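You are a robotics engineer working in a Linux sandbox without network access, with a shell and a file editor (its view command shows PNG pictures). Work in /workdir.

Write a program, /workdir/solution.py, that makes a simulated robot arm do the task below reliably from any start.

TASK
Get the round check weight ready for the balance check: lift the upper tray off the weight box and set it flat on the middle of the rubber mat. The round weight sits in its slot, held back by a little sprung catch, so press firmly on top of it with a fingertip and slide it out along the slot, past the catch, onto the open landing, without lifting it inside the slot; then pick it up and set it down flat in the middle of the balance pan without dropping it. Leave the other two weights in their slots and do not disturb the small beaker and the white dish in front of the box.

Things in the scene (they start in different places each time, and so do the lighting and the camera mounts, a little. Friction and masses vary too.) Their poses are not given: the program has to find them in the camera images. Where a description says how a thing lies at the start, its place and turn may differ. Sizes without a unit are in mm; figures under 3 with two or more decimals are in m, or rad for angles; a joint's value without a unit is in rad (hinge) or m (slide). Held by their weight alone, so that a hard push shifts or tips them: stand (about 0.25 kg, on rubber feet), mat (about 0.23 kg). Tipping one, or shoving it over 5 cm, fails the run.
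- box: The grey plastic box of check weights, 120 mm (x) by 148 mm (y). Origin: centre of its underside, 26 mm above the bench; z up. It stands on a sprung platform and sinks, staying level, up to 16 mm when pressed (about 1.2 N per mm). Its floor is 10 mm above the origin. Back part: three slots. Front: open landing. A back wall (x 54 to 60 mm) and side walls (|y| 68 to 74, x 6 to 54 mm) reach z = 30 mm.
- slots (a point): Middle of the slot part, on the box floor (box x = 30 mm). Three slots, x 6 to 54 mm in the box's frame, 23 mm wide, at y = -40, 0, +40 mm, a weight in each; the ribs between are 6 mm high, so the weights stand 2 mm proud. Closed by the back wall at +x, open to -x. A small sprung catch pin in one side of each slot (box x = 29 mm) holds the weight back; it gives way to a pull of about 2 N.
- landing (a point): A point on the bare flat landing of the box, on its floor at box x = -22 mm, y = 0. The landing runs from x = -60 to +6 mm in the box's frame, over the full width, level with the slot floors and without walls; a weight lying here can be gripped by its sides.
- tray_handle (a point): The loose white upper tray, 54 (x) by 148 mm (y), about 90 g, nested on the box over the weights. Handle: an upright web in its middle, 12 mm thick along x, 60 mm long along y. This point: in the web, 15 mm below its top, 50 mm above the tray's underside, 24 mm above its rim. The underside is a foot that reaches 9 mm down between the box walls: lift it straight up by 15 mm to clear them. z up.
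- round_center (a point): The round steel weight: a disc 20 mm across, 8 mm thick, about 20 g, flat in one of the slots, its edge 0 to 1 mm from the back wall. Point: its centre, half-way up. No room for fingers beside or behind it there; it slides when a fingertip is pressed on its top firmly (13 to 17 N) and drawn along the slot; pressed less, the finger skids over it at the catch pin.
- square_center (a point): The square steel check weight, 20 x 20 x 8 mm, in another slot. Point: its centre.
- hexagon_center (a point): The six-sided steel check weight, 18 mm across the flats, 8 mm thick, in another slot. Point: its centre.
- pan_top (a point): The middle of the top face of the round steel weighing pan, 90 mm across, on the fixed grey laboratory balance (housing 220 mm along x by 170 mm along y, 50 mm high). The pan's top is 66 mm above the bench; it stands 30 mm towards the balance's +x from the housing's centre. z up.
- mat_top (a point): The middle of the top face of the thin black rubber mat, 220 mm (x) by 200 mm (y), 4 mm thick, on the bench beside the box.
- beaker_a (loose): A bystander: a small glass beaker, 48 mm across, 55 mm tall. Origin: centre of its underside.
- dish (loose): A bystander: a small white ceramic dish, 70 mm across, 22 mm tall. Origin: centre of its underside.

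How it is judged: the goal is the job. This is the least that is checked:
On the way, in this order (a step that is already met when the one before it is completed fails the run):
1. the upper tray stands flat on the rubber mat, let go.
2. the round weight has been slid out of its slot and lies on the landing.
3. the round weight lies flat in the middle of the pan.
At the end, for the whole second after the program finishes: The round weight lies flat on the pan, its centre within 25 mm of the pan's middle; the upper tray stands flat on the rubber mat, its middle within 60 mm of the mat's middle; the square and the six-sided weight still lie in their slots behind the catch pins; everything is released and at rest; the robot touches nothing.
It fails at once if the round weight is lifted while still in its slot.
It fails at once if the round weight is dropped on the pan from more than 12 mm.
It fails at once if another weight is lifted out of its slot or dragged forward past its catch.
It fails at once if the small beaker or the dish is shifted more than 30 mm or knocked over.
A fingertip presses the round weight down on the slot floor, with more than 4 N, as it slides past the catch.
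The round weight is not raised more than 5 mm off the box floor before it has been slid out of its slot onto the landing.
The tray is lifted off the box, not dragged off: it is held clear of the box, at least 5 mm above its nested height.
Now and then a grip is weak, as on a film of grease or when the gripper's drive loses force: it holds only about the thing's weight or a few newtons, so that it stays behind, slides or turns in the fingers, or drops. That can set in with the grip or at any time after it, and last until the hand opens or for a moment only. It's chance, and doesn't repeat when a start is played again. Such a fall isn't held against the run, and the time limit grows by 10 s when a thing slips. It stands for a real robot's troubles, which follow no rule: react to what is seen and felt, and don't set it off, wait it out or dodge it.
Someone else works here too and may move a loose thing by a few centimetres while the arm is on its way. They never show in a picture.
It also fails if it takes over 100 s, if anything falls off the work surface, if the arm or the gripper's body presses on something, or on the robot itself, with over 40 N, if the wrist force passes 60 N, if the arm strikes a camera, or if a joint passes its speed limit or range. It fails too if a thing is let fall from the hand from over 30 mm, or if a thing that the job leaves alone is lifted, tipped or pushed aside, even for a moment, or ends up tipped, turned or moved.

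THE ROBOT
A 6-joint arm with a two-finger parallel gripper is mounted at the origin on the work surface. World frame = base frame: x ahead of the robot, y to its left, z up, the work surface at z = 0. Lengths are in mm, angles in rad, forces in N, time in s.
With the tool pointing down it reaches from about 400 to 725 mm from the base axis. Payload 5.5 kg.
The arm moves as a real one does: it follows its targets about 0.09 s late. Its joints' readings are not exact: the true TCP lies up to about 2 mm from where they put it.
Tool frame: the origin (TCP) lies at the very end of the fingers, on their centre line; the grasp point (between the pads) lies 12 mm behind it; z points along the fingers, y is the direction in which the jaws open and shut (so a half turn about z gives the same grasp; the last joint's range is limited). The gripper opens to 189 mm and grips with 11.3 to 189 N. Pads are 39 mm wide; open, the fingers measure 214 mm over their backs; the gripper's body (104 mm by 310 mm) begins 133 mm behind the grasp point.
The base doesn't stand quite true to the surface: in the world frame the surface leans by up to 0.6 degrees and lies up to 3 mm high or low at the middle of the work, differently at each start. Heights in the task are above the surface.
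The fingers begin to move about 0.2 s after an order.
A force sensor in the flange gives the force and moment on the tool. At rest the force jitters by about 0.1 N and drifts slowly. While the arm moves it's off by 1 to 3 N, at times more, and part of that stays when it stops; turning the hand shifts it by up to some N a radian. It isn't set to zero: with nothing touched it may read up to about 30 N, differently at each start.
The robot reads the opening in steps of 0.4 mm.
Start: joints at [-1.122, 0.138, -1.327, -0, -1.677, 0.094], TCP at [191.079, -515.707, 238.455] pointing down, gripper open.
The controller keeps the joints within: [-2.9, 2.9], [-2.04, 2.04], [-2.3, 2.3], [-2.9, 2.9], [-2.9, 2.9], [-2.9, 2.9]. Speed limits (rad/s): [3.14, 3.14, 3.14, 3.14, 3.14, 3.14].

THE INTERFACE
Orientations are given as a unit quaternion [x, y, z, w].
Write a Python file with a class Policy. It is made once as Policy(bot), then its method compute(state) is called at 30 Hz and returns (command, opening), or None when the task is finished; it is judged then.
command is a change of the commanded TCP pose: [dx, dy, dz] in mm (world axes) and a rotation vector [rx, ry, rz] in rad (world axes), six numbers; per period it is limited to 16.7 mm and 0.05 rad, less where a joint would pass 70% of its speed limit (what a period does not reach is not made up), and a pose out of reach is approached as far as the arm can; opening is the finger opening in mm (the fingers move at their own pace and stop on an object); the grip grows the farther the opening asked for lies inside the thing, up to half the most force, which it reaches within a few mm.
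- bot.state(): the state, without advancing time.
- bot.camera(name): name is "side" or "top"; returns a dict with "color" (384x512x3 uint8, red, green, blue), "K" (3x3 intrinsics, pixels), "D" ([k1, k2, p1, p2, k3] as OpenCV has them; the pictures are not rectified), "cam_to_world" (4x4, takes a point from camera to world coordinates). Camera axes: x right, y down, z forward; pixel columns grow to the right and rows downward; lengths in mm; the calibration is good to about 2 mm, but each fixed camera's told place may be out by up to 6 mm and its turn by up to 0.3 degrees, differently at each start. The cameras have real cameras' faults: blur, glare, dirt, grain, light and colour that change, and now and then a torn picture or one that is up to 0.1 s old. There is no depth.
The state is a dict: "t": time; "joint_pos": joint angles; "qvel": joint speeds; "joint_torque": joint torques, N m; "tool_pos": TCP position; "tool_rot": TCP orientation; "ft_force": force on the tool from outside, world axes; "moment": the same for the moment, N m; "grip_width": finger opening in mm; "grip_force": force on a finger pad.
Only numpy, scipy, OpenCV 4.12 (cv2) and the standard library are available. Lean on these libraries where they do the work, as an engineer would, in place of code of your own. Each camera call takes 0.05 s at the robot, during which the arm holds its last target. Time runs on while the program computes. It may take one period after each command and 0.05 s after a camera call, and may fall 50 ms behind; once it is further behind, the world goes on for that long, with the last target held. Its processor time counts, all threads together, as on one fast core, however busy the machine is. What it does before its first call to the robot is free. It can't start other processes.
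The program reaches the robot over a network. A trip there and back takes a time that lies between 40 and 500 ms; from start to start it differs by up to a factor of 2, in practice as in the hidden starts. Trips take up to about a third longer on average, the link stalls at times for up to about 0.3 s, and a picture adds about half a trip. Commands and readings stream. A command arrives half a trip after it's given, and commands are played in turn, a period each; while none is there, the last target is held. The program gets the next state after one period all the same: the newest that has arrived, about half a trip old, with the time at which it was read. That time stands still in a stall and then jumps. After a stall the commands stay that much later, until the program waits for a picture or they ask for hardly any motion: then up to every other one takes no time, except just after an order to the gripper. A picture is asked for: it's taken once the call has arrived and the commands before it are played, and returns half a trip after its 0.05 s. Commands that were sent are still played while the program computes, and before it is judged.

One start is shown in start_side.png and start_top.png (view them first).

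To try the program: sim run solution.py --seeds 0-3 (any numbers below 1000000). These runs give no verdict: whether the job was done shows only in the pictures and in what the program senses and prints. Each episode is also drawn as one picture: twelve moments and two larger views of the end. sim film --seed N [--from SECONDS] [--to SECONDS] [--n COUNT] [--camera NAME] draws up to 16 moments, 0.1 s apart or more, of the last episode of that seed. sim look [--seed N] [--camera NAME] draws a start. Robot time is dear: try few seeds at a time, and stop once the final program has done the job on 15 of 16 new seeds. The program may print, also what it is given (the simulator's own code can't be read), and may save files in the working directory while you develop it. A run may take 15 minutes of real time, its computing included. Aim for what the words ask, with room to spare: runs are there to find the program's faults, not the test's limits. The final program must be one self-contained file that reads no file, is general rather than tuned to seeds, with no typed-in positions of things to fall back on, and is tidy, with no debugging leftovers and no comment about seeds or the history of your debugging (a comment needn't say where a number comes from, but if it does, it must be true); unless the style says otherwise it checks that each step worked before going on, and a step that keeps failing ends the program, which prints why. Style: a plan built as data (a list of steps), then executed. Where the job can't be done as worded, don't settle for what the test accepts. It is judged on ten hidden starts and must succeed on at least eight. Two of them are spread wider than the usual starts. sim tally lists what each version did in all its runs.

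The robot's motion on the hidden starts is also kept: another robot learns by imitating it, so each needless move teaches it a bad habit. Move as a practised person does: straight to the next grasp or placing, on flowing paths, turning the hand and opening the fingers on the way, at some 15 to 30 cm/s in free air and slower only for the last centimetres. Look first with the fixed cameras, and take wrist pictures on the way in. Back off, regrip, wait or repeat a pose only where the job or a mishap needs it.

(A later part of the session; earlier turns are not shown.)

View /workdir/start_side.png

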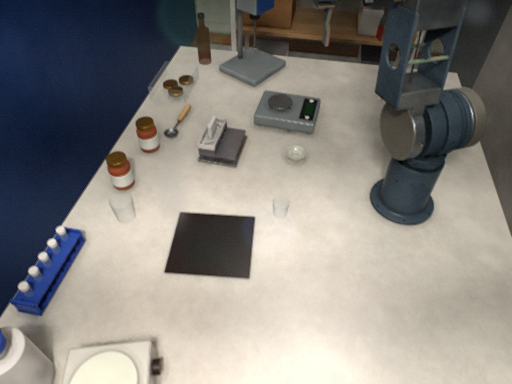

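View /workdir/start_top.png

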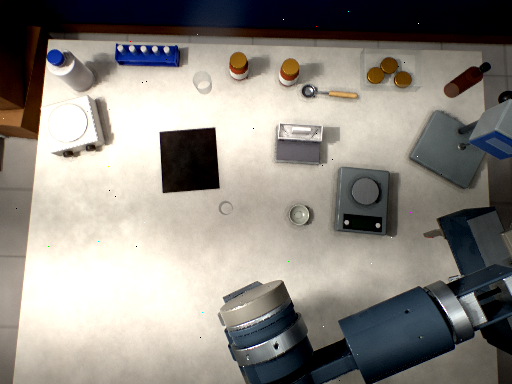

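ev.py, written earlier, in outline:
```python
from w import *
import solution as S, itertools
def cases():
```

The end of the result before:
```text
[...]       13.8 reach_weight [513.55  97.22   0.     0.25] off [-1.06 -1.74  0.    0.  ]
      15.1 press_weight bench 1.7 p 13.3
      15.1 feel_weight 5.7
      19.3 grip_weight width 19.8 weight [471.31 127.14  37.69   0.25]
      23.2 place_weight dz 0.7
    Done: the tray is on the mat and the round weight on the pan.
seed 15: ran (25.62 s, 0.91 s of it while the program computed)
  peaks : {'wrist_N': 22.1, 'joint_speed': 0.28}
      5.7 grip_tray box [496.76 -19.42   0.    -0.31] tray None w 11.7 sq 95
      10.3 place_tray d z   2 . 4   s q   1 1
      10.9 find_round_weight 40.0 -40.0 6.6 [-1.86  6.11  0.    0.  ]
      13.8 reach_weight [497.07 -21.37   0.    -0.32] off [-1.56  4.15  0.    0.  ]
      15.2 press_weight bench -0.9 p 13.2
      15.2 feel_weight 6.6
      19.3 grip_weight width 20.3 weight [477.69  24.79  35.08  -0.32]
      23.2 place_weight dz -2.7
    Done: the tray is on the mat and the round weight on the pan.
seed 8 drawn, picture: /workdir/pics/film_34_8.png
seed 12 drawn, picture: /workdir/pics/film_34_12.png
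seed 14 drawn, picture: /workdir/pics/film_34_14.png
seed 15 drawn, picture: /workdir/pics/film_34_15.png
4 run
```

```bash
cd /workdir && cat dbg.py; ls data | grep s008; python3 v2.py
```

View /workdir/pics/film_34_8.png

```text
from solution import *
import pickle,glob
np.set_printoptions(precision=2,suppress=True,linewidth=170)
def load(f): return pickle.load(open(f,'rb'))
def pics(d,t,c): return [p for p in d['pics'] if p[0]==t and p[1]==c]
def hp(st): return Arm(st).pose
def zoom(v,pt,z=7,half=42):
    c=v.project(pt)[0].astype(int)-half; size=np.array([2*half]*2)
    im=np.dstack([crop(np.ascontiguousarray(v.color[...,k]),c,size) for k in (2,1,0)])
    return cv2.resize(np.clip(im*min(3,230/np.percentile(im,98)),0,255).astype(np.uint8),None,fx=z,fy=z,interpolation=cv2.INTER_CUBIC),c,size
def overlay(v,model,pose,z=7,half=42):
    im,c,size=zoom(v,place(pose,model.points).mean(0),z,half)
    L=v.labels(model,pose,c,size,z)
    e=(L!=np.roll(L,1,0))|(L!=np.roll(L,1,1)); im[e]=(im[e]*.4+np.array([0,255,255])*.6).astype(np.uint8)
    return im
def grid(ims,n,f='pics/a.png'):
    ims=list(ims)+[np.zeros_like(ims[0])]*(-len(ims)%n)
    cv2.imwrite(f,np.vstack([np.hstack(ims[i:i+n]) for i in range(0,len(ims),n)]))
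s008_0.pkl
s008_1.pkl
s008_2.pkl
(3, 1, 1) mean [-1.   0.4  0.5 -0.1  2.1 -0.3 -1.1  2.5  0.2] sd [1.3 1.1 1.2 3.5 5.2 0.9 3.7 5.3 1.1]
     gy [-1. -1.  2.  6. -5.  5.  4.  1. 17.  4. -2.  3. -4. -0. -1.  7.] py [-0.  0.  4.  7. -4.  5.  3.  1. 18.  5. -2.  3. -4.  1. -4.  7.]
(6, 1, 1) mean [-1.1  0.3  0.5 -0.1  2.2 -0.3 -1.1  2.5  0.1] sd [1.2 1.2 1.2 3.5 5.1 0.8 3.7 5.3 1. ]
     gy [-1. -2.  3.  6. -5.  5.  4.  1. 17.  4. -2.  3. -3. -1. -1.  8.] py [-0.  0.  4.  7. -4.  5.  3.  1. 18.  5. -2.  3. -4.  0. -4.  7.]
(3, 0.2, 1) mean [-1.2 -0.   0.6 -0.1  1.9 -0.4 -1.3  1.9  0.2] sd [1.2 2.  1.2 3.4 4.9 1.  3.5 3.8 0.7]
     gy [-2. -2.  3.  5. -4.  6.  4.  1. 16.  1. -2.  4. -4. -1. -1.  6.] py [-1.  0.  4.  6. -4.  6.  4.  1.  9.  4. -2.  4. -4.  0. -3.  6.]
(6, 0.2, 1) mean [-1.3  0.4  0.6 -0.1  1.9 -0.4 -1.4  2.3  0.2] sd [1.2 1.3 1.1 3.4 4.9 1.  3.3 4.8 0.8]
     gy [-2. -2.  2.  5. -4.  6.  4.  1. 16.  1. -2.  4. -4. -1. -1.  7.] py [-1.  0.  4.  6. -4.  6.  4.  1. 16.  4. -2.  5. -4.  0. -3.  5.]
(6, 0.05, 1) mean [-1.2  0.5  0.6 -0.1  1.7 -0.4 -1.3  2.2  0.2] sd [1.1 1.3 1.  3.4 4.4 1.  3.3 4.5 0.8]
     gy [-2. -2.  2.  5. -4.  6.  4.  1. 13.  1. -2.  4. -4. -1. -1.  6.] py [-1.  0.  4.  6. -4.  6.  4.  1. 14.  4. -2.  5. -4.  0. -3.  5.]
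(6, 0.2, 1.5) mean [-1.   0.5  0.9 -0.1  1.5 -0.5 -1.2  2.   0.4] sd [1.2 1.7 1.  3.5 4.5 1.  3.3 4.  0.9]
     gy [-2. -2.  2.  5. -5.  6.  4.  0. 13.  1. -2.  3. -4. -1. -1.  6.] py [-1.  0.  4.  6. -4.  6.  4.  1. 10.  4. -2.  5. -4.  0. -3.  5.]
(6, 0.2, 0.6) mean [-1.3  0.4  0.5 -0.   2.  -0.4 -1.3  2.4  0.1] sd [1.3 1.2 1.1 3.4 5.  1.1 3.2 5.  0.8]
     gy [-1. -2.  3.  6. -5.  6.  4.  1. 16.  2. -2.  4. -4. -1. -1.  7.] py [-1.  0.  4.  6. -3.  5.  4.  1. 17.  4. -2.  5. -4.  0. -3.  6.]
(12, 0.2, 1) mean [-1.4  0.5  0.5 -0.   1.9 -0.3 -1.4  2.3  0.2] sd [1.2 1.4 0.9 3.4 4.9 1.1 3.3 4.8 0.9]
     gy [-2. -2.  2.  5. -5.  6.  4.  1. 15.  1. -2.  4. -4. -1. -1.  7.] py [-1.  0.  4.  6. -4.  6.  3.  1. 16.  4. -2.  5. -4.  0. -3.  5.]
```

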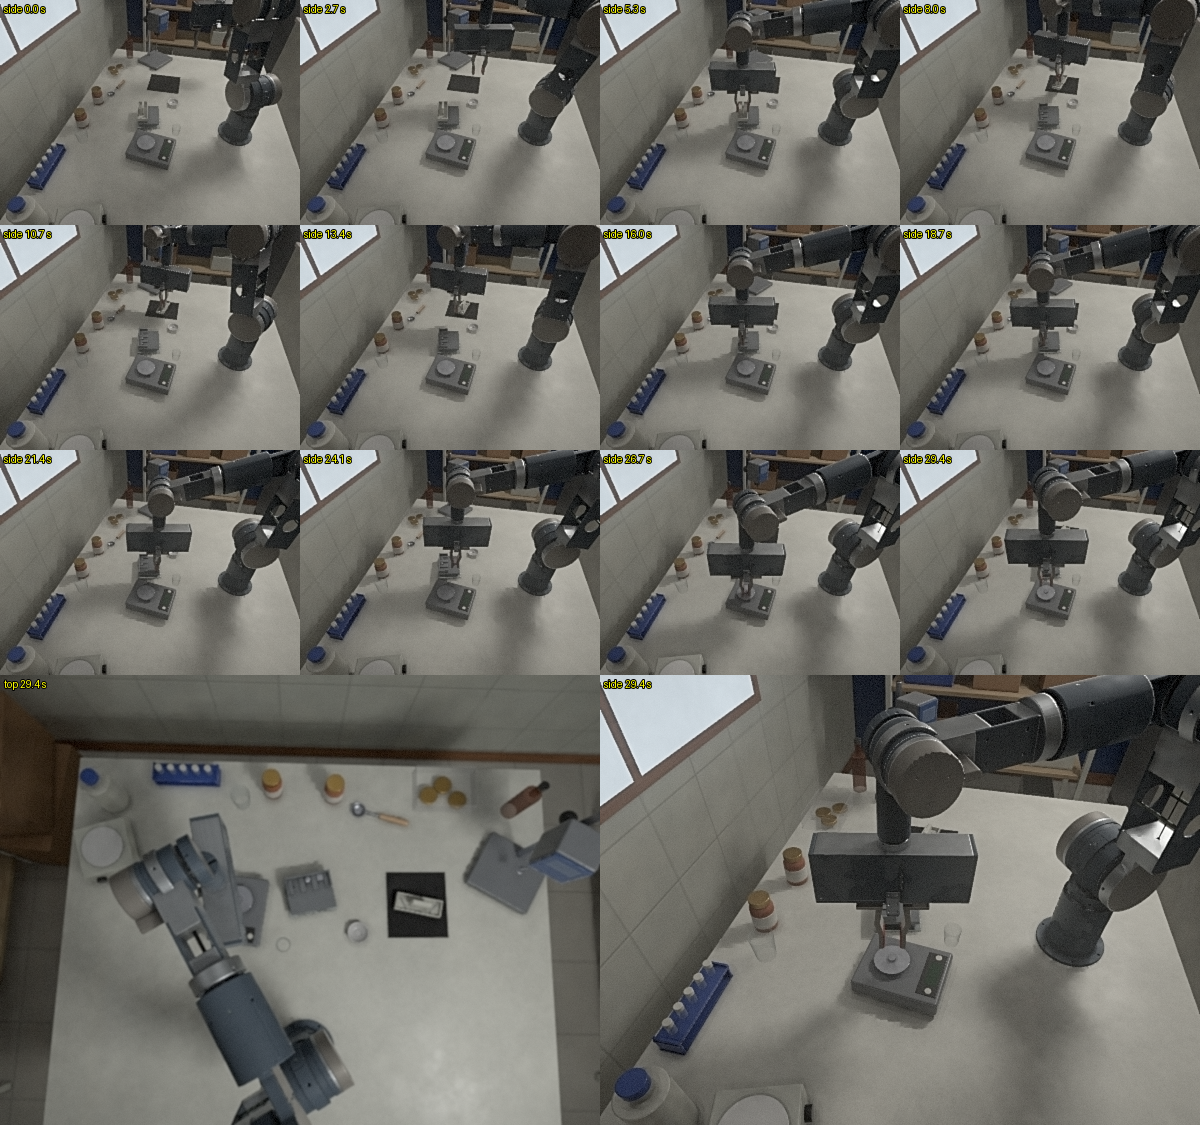

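```bash
cd /workdir && cat > o8.py <<'E'
from ev import *
d=load('data/s008_2.pkl'); ims=[]
t=survey(View(pics(d,'find_things','top')[0][2]))[2]; print(t)
for tag,m in (('grip_tray',FULL_BOX),('reach_weight',OPEN_BOX)):
  for p in pics(d,tag,'side'):
    sh=pad_shift(View(p[2]),hp(p[3]),p[3]['grip_width']); v=View(p[2],sh); v.ignore_hand(hp(p[3]),p[3]['grip_width'])
    g=locate(v,m,t,''); print(sh,g,hp(p[3]))
    for y in range(-12,20,4):
        q=g.copy(); q[1]=y; r=refine(v,m,q,6); print('  ',y,r[0],r[1].round(3),refine(v,m,q,1)[1].round(3))
    q=g.copy(); q[1]=0
    ims+=[zoom(v,place(g,m.points).mean(0),6)[0],overlay(v,m,g,6),overlay(v,m,q,6)]
grid(ims,3)
E
python3 o8.py
```

View /workdir/pics/a.png

```text
[494.86  -8.49   0.     0.2 ]
[ 1.19 -4.19] [492.6   11.88  -0.     0.22] [526.66  -2.36 130.31   0.2 ]
   -12 [492.61  -8.61  -0.     0.2 ] 0.257 0.215
   -8 [493.11  -8.22  -0.     0.2 ] 0.264 0.255
   -4 [492.29   0.85  -0.     0.2 ] 0.248 0.207
   0 [493.23   6.2   -0.     0.2 ] 0.427 0.292
   4 [493.87   5.05  -0.     0.21] 0.437 0.419
   8 [493.06   9.32  -0.     0.22] 0.488 0.473
   12 [492.82  11.35  -0.     0.22] 0.492 0.491
   16 [493.35  12.54  -0.     0.22] 0.51 0.421
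[ 1.19 -2.81] [493.27   6.7    0.     0.22] [518.54  66.58  72.82   0.22]
   -12 [498.93  -9.32   0.     0.19] 0.502 0.302
   -8 [496.21   0.56   0.     0.18] 0.676 0.337
   -4 [496.3   -0.45   0.     0.19] 0.603 0.53
   0 [495.8   -0.55   0.     0.19] 0.595 0.607
   4 [494.21   4.99   0.     0.21] 0.643 0.633
   8 [493.85   6.9    0.     0.22] 0.65 0.608
   12 [493.31   6.9    0.     0.22] 0.65 0.515
   16 [493.28   8.44   0.     0.21] 0.604 0.403
[ 1.19 -3.31] [491.63   7.64   0.     0.24] [518.45  58.22  73.53   0.22]
   -12 [496.96 -10.34   0.     0.22] 0.451 0.309
   -8 [494.2    1.34   0.     0.2 ] 0.649 0.244
   -4 [494.3    0.76   0.     0.2 ] 0.6 0.528
   0 [493.68   1.42   0.     0.2 ] 0.599 0.582
   4 [492.31   4.83   0.     0.22] 0.662 0.637
   8 [491.75   5.94   0.     0.23] 0.696 0.637
   12 [490.89   7.98   0.     0.23] 0.659 0.566
   16 [490.85   9.61   0.     0.22] 0.615 0.415
```

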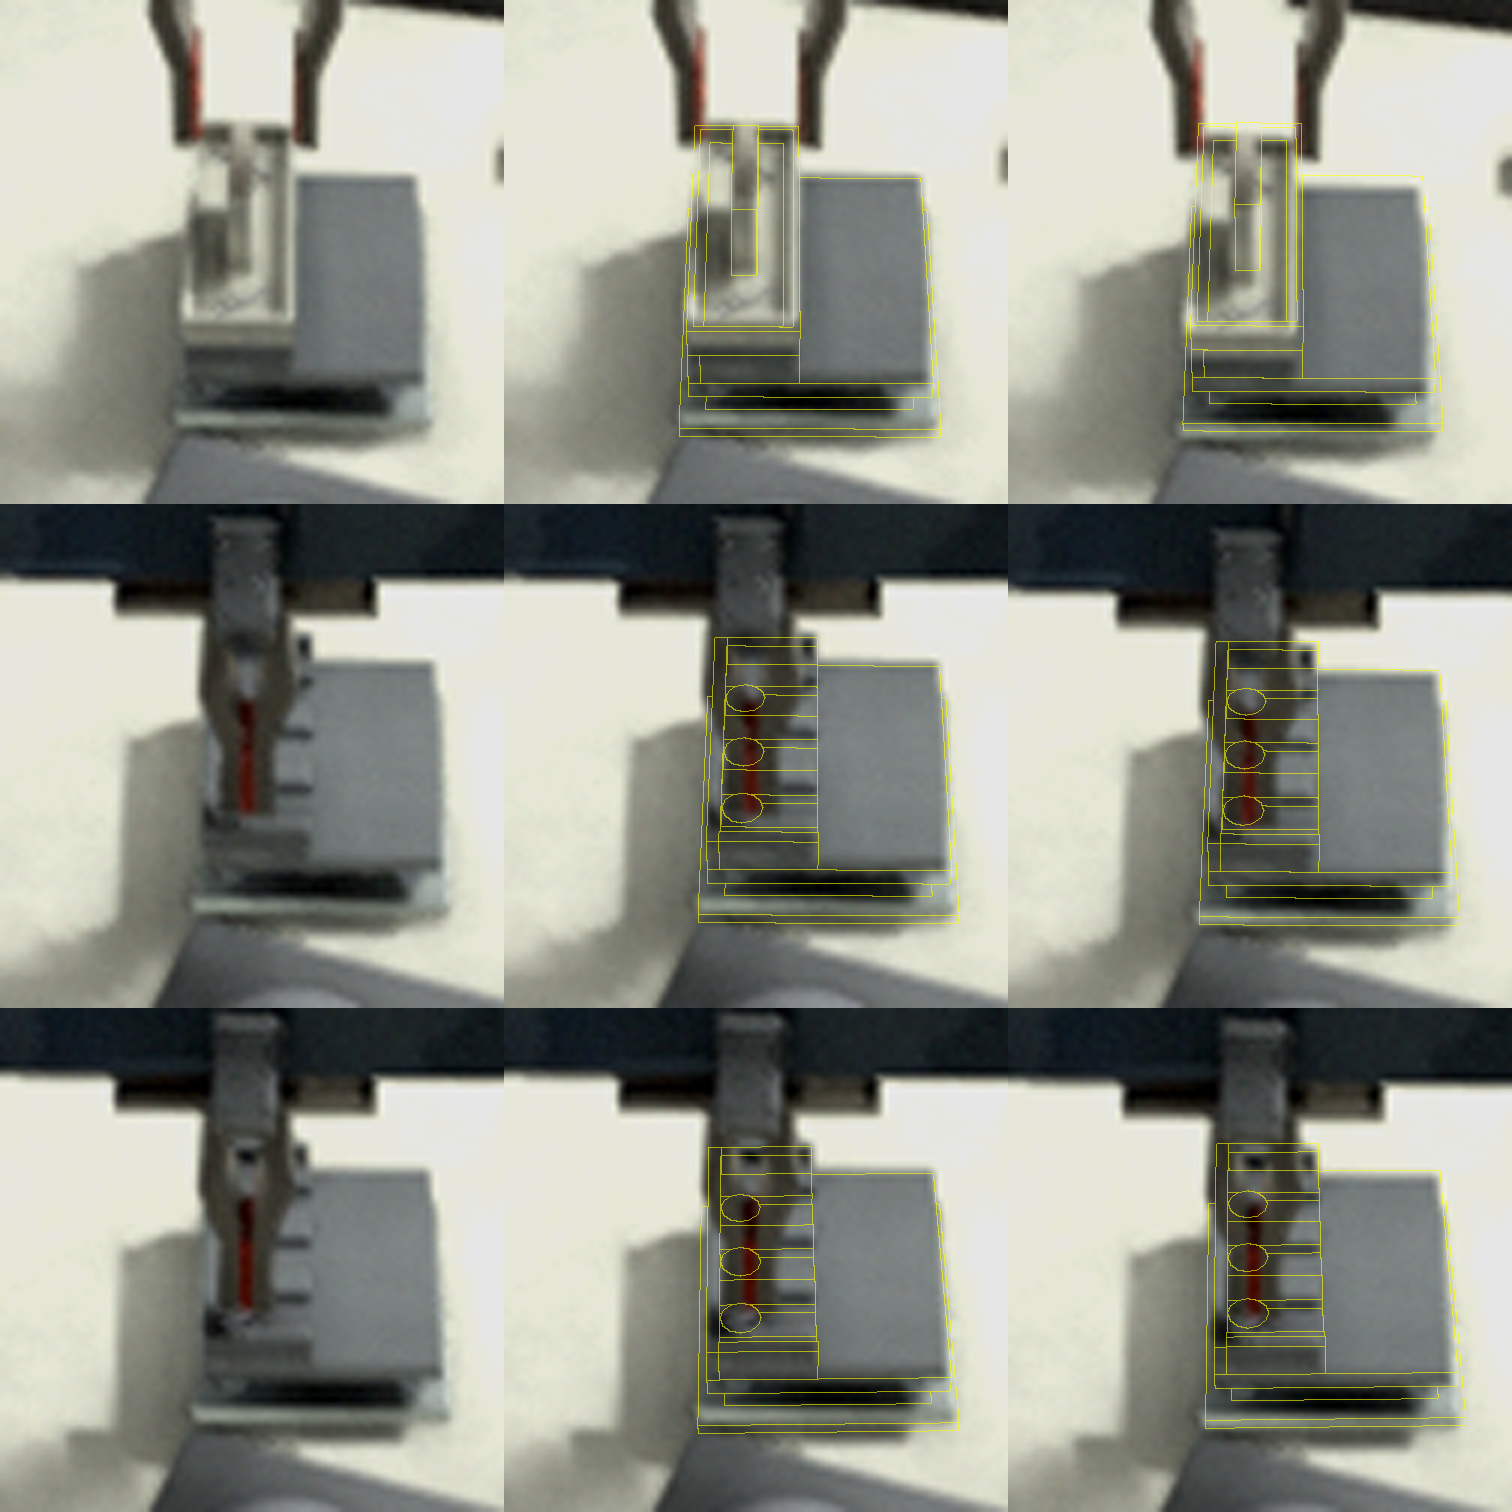

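```bash
cd /workdir && cat > o9.py <<'E'
from ev import *
d=load('data/s008_2.pkl')
for st,tg,o in d['log']:
    if 15.3<st['t']<19.2: print('%.2f'%st['t'],np.array(st['tool_pos']),np.array(st['ft_force']),np.array(st['moment']),round(st['grip_force'],1))
E
python3 o9.py | awk 'NR%2==0'; sim film --seed 8 --from 16 --to 24 --n 4 --camera side
```

```text
15.35 [518.28  66.52  72.5 ] [-0.49  0.87  4.34] [ 0.05 -0.04  0.02] 0.0
15.42 [518.27  66.51  72.43] [-0.15  0.7   4.19] [ 0.06 -0.04  0.01] 0.0
15.47 [518.27  66.51  72.19] [-0.51  0.7   4.86] [ 0.05 -0.04  0.01] 0.0
15.53 [518.32  66.25  71.65] [-1.08  2.01  5.34] [ 0.19 -0.02  0.01] 0.0
15.61 [518.6   63.87  69.97] [-0.47  1.84  3.98] [ 0.1  -0.03  0.02] 0.0
15.68 [518.91  60.72  67.86] [-0.02  1.5   3.9 ] [ 0.03 -0.03  0.02] 0.0
15.73 [519.12  58.7   66.17] [-0.38  0.08  4.04] [ 0.   -0.04  0.02] 0.0
15.81 [519.39  56.25  63.15] [-0.07  0.01  4.98] [-0.   -0.05  0.01] 0.0
15.86 [519.52  55.08  60.87] [ 0.31 -0.45  4.44] [ 0.01 -0.04  0.  ] 0.0
15.94 [519.63  53.86  56.82] [0.14 0.42 4.32] [ 0.   -0.05  0.01] 0.0
16.01 [519.8   53.55  53.72] [-1.63  3.8   9.81] [ 1.3   0.45 -0.  ] 3.3
16.07 [519.88  53.5   51.02] [-2.97  4.29 13.83] [1.63 0.76 0.02] 4.9
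16.14 [519.92  53.51  47.54] [-4.2   5.73 16.1 ] [1.8  1.01 0.05] 6.8
16.22 [519.9   53.51  46.14] [-4.08  5.16 16.64] [1.84 0.96 0.04] 6.8
16.27 [519.92  53.51  46.15] [-4.13  5.08 18.18] [1.84 1.05 0.06] 6.9
16.34 [519.25  53.35  46.26] [ 5.56  5.19 14.8 ] [ 1.74 -1.66 -0.1 ] 6.7
16.40 [517.59  53.    48.75] [3.5  2.41 9.97] [ 0.93 -1.25 -0.05] 4.2
16.48 [515.91  52.64  55.04] [-0.14  2.26  4.11] [ 0.1  -0.26  0.01] 0.3
16.52 [515.23  52.4   59.53] [-1.71  0.9   3.77] [0.02 0.06 0.01] 0.0
16.62 [516.45  52.5   66.14] [-0.41  1.62  5.23] [ 0.04 -0.07  0.01] 0.0
16.68 [517.5   52.67  68.56] [-0.16  0.09  4.82] [ 0.04 -0.08  0.  ] 0.0
16.74 [518.01  52.78  69.64] [0.16 0.89 4.06] [ 0.06 -0.09  0.02] 0.0
16.80 [518.17  52.82  70.39] [-0.74 -0.33  3.91] [-0.12 -0.06  0.01] 0.0
16.88 [518.43  54.13  71.69] [-0.51  0.39  3.49] [ 0.01 -0.03  0.01] 0.0
16.95 [518.68  56.02  72.89] [-0.17  1.18  4.29] [ 0.12 -0.03  0.01] 0.0
17.01 [518.72  56.87  73.33] [-0.71  0.66  4.16] [ 0.08 -0.02  0.02] 0.0
17.07 [518.65  57.34  73.47] [-0.39  0.52  3.97] [ 0.06 -0.01  0.01] 0.0
17.48 [518.42  58.36  73.54] [-0.59  0.67  3.66] [ 0.04 -0.02  0.02] 0.0
17.55 [518.41  58.4   73.55] [-0.76  0.66  3.9 ] [ 0.05 -0.02  0.01] 0.0
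17.60 [518.41  58.41  73.55] [-0.66  0.62  3.55] [ 0.04 -0.03  0.01] 0.0
17.60 [518.41  58.41  73.55] [-0.66  0.62  3.55] [ 0.04 -0.03  0.01] 0.0
17.75 [517.27  58.17  72.59] [-1.01  0.81  2.61] [0.03 0.   0.01] 0.0
17.82 [516.52  58.01  71.96] [-0.55  0.71  3.56] [ 0.04 -0.05  0.  ] 0.0
17.88 [516.    57.37  71.47] [-0.97  2.26  4.42] [0.2  0.02 0.01] 0.0
17.96 [515.92  54.54  69.52] [-0.14  0.55  4.74] [ 0.07 -0.04  0.01] 0.0
18.02 [516.37  52.32  67.81] [-0.67  0.92  4.25] [ 0.02 -0.04  0.02] 0.0
18.08 [516.89  50.2   65.7 ] [0.36 0.3  3.93] [-0.02 -0.02  0.  ] 0.0
18.13 [517.24  49.05  63.82] [-0.57  0.36  4.57] [-0.01 -0.05  0.01] 0.0
18.22 [517.36  47.79  59.59] [ 0.24 -0.25  4.09] [ 0.02 -0.03  0.01] 0.0
18.28 [517.25  47.26  55.86] [0.08 0.62 3.91] [ 0.01 -0.03  0.01] 0.0
18.36 [517.13  47.01  51.67] [-0.73  1.03  4.15] [ 0.04 -0.02  0.01] 0.0
18.43 [517.05  46.94  48.04] [-0.46 -0.09  4.48] [ 0.05 -0.02  0.01] 0.0
18.49 [516.99  46.92  44.55] [-0.95  0.41  4.9 ] [ 0.04 -0.03  0.02] 0.5
18.54 [517.01  46.91  42.47] [-1.21  0.44  9.65] [0.04 0.21 0.02] 2.8
18.62 [517.02  46.91  40.33] [-1.37  0.76 11.19] [0.06 0.33 0.01] 3.7
18.68 [517.04  46.92  39.25] [-2.19  1.   13.13] [ 0.04  0.57 -0.01] 4.5
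18.75 [517.06  46.92  37.54] [-3.33  0.84 15.1 ] [0.07 0.72 0.  ] 5.6
18.82 [517.06  46.92  35.92] [-3.66  1.27 16.48] [0.08 0.79 0.03] 6.3
18.88 [517.07  46.92  35.17] [-3.92  1.25 16.73] [0.08 0.85 0.02] 6.6
18.94 [517.07  46.92  34.85] [-4.36  1.26 17.43] [0.1  0.89 0.02] 6.7
19.02 [517.07  46.92  34.67] [-4.42  0.66 17.82] [0.08 0.93 0.02] 6.8
19.09 [517.03  46.91  34.42] [-2.86  1.53 18.45] [0.23 0.44 0.02] 7.1
19.15 [516.92  46.89  33.81] [ 1.23  2.44 19.37] [ 0.57 -0.81  0.04] 7.5
picture: /workdir/pics/part_1_8.png
```

```bash
cd /workdir && cat > o10.py <<'E'
from ev import *
ims=[]
for f in ['s008_2','s012_2','s014_1','s015_1','s005_1','s003_0']:
  d=load('data/%s.pkl'%f)
  for tags in (('grip_tray',),('reach_weight','press_weight')):
    P=sum([pics(d,t,'side') for t in tags],[])
    p=P[0]; h=hp(p[3]); w=p[3]['grip_width']
    sh=pad_shift(View(p[2]),h,w); v=View(p[2],sh)
    m=finger_model(w,(v.eye - h[:3])[:2] @ [np.cos(h[3]), np.sin(h[3])] > 0)
    print(f,sh,v.eye,w,h)
    ims+=[zoom(v,place(h,m.points).mean(0),9,20)[0],overlay(v,m,h,9,20)]
grid(ims,4)
E
python3 o10.py
```

View /workdir/pics/a.png

```text
s008_2 [ 1.19 -4.19] [326.65 847.95 892.61] 46.019999999999996 [526.66  -2.36 130.31   0.2 ]
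s008_2 [ 1.19 -2.81] [326.65 847.95 892.61] 0.354 [518.54  66.58  72.82   0.22]
s012_2 [-2.31 -0.69] [310.58 854.22 908.79] 46.019999999999996 [626.12 152.2  130.57  -0.23]
Traceback (most recent call last):
  File "/workdir/o10.py", line 7, in <module>
    p=P[0]; h=hp(p[3]); w=p[3]['grip_width']
      ~^^^
IndexError: list index out of range
```

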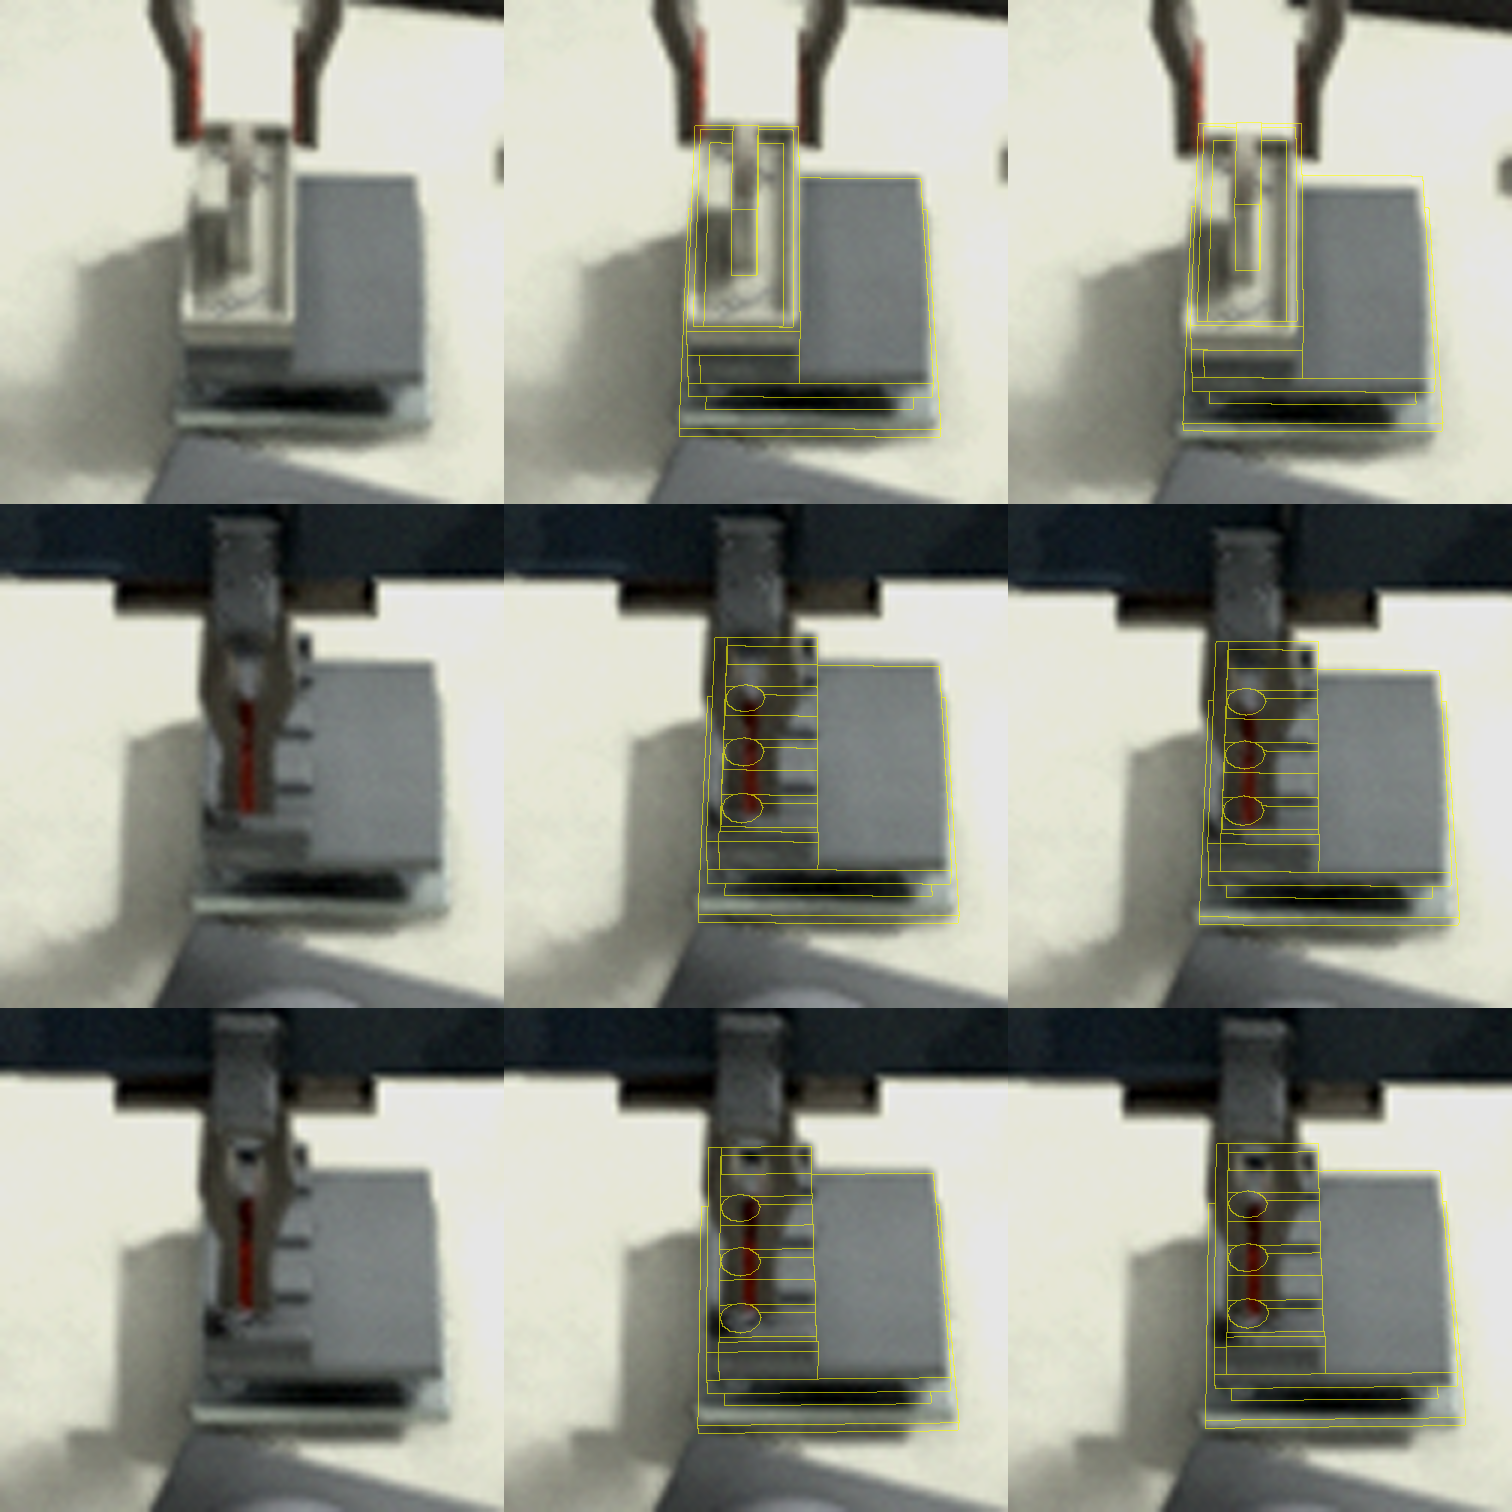

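```bash
cd /workdir && ls data | tr '\n' ' '; sed -i "s/'s012_2'/'s012_3'/" o10.py; python3 o10.py
```

View /workdir/pics/a.png

```text
cap_1799213991805_865.pkl cap_1799213991919_866.pkl ex_1799214252171.pkl ex_1799214253159.pkl ex_1799214257203.pkl s000_0.pkl s000_1.pkl s001_0.pkl s001_1.pkl s002_0.pkl s002_1.pkl s003_0.pkl s004_0.pkl s005_0.pkl s005_1.pkl s006_0.pkl s006_1.pkl s007_0.pkl s008_0.pkl s008_1.pkl s008_2.pkl s009_0.pkl s009_1.pkl s010_0.pkl s011_0.pkl s012_0.pkl s012_1.pkl s012_2.pkl s012_3.pkl s013_0.pkl s014_0.pkl s014_1.pkl s015_0.pkl s015_1.pkl s008_2 [ 1.19 -4.19] [326.65 847.95 892.61] 46.019999999999996 [526.66  -2.36 130.31   0.2 ]
s008_2 [ 1.19 -2.81] [326.65 847.95 892.61] 0.354 [518.54  66.58  72.82   0.22]
s012_3 [-2.06 -0.69] [310.58 854.22 908.79] 46.019999999999996 [625.69 154.94 130.56  -0.23]
s012_3 [-1.69 -2.19] [310.58 854.22 908.79] 0.354 [622.67 136.22  72.9   -0.23]
s014_1 [-2.19 -1.06] [287.87 823.99 902.95] 46.019999999999996 [548.24 107.12 130.4    0.26]
s014_1 [-1.94 -1.19] [287.87 823.99 902.95] 0.354 [542.97 137.32  72.8    0.24]
s015_1 [-0.19 -0.19] [317.2  825.96 896.9 ] 46.019999999999996 [532.73 -32.2  130.38  -0.31]
s015_1 [0.06 0.19] [317.2  825.96 896.9 ] 0.354 [543.86  -0.39  72.83  -0.31]
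s005_1 [-1.19 -0.94] [305.32 818.61 918.31] 46.019999999999996 [551.08  82.   130.46  -0.15]
s005_1 [-0.81 -0.81] [305.32 818.61 918.31] 0.354 [548.92  49.11  72.86  -0.15]
s003_0 [-1.81 -0.44] [307.3  837.43 889.48] 46.019999999999996 [609.6  -21.6  130.45   0.02]
s003_0 [-1.19 -0.94] [307.3  837.43 889.48] 0.354 [612.99  -4.76  72.79   0.05]
```

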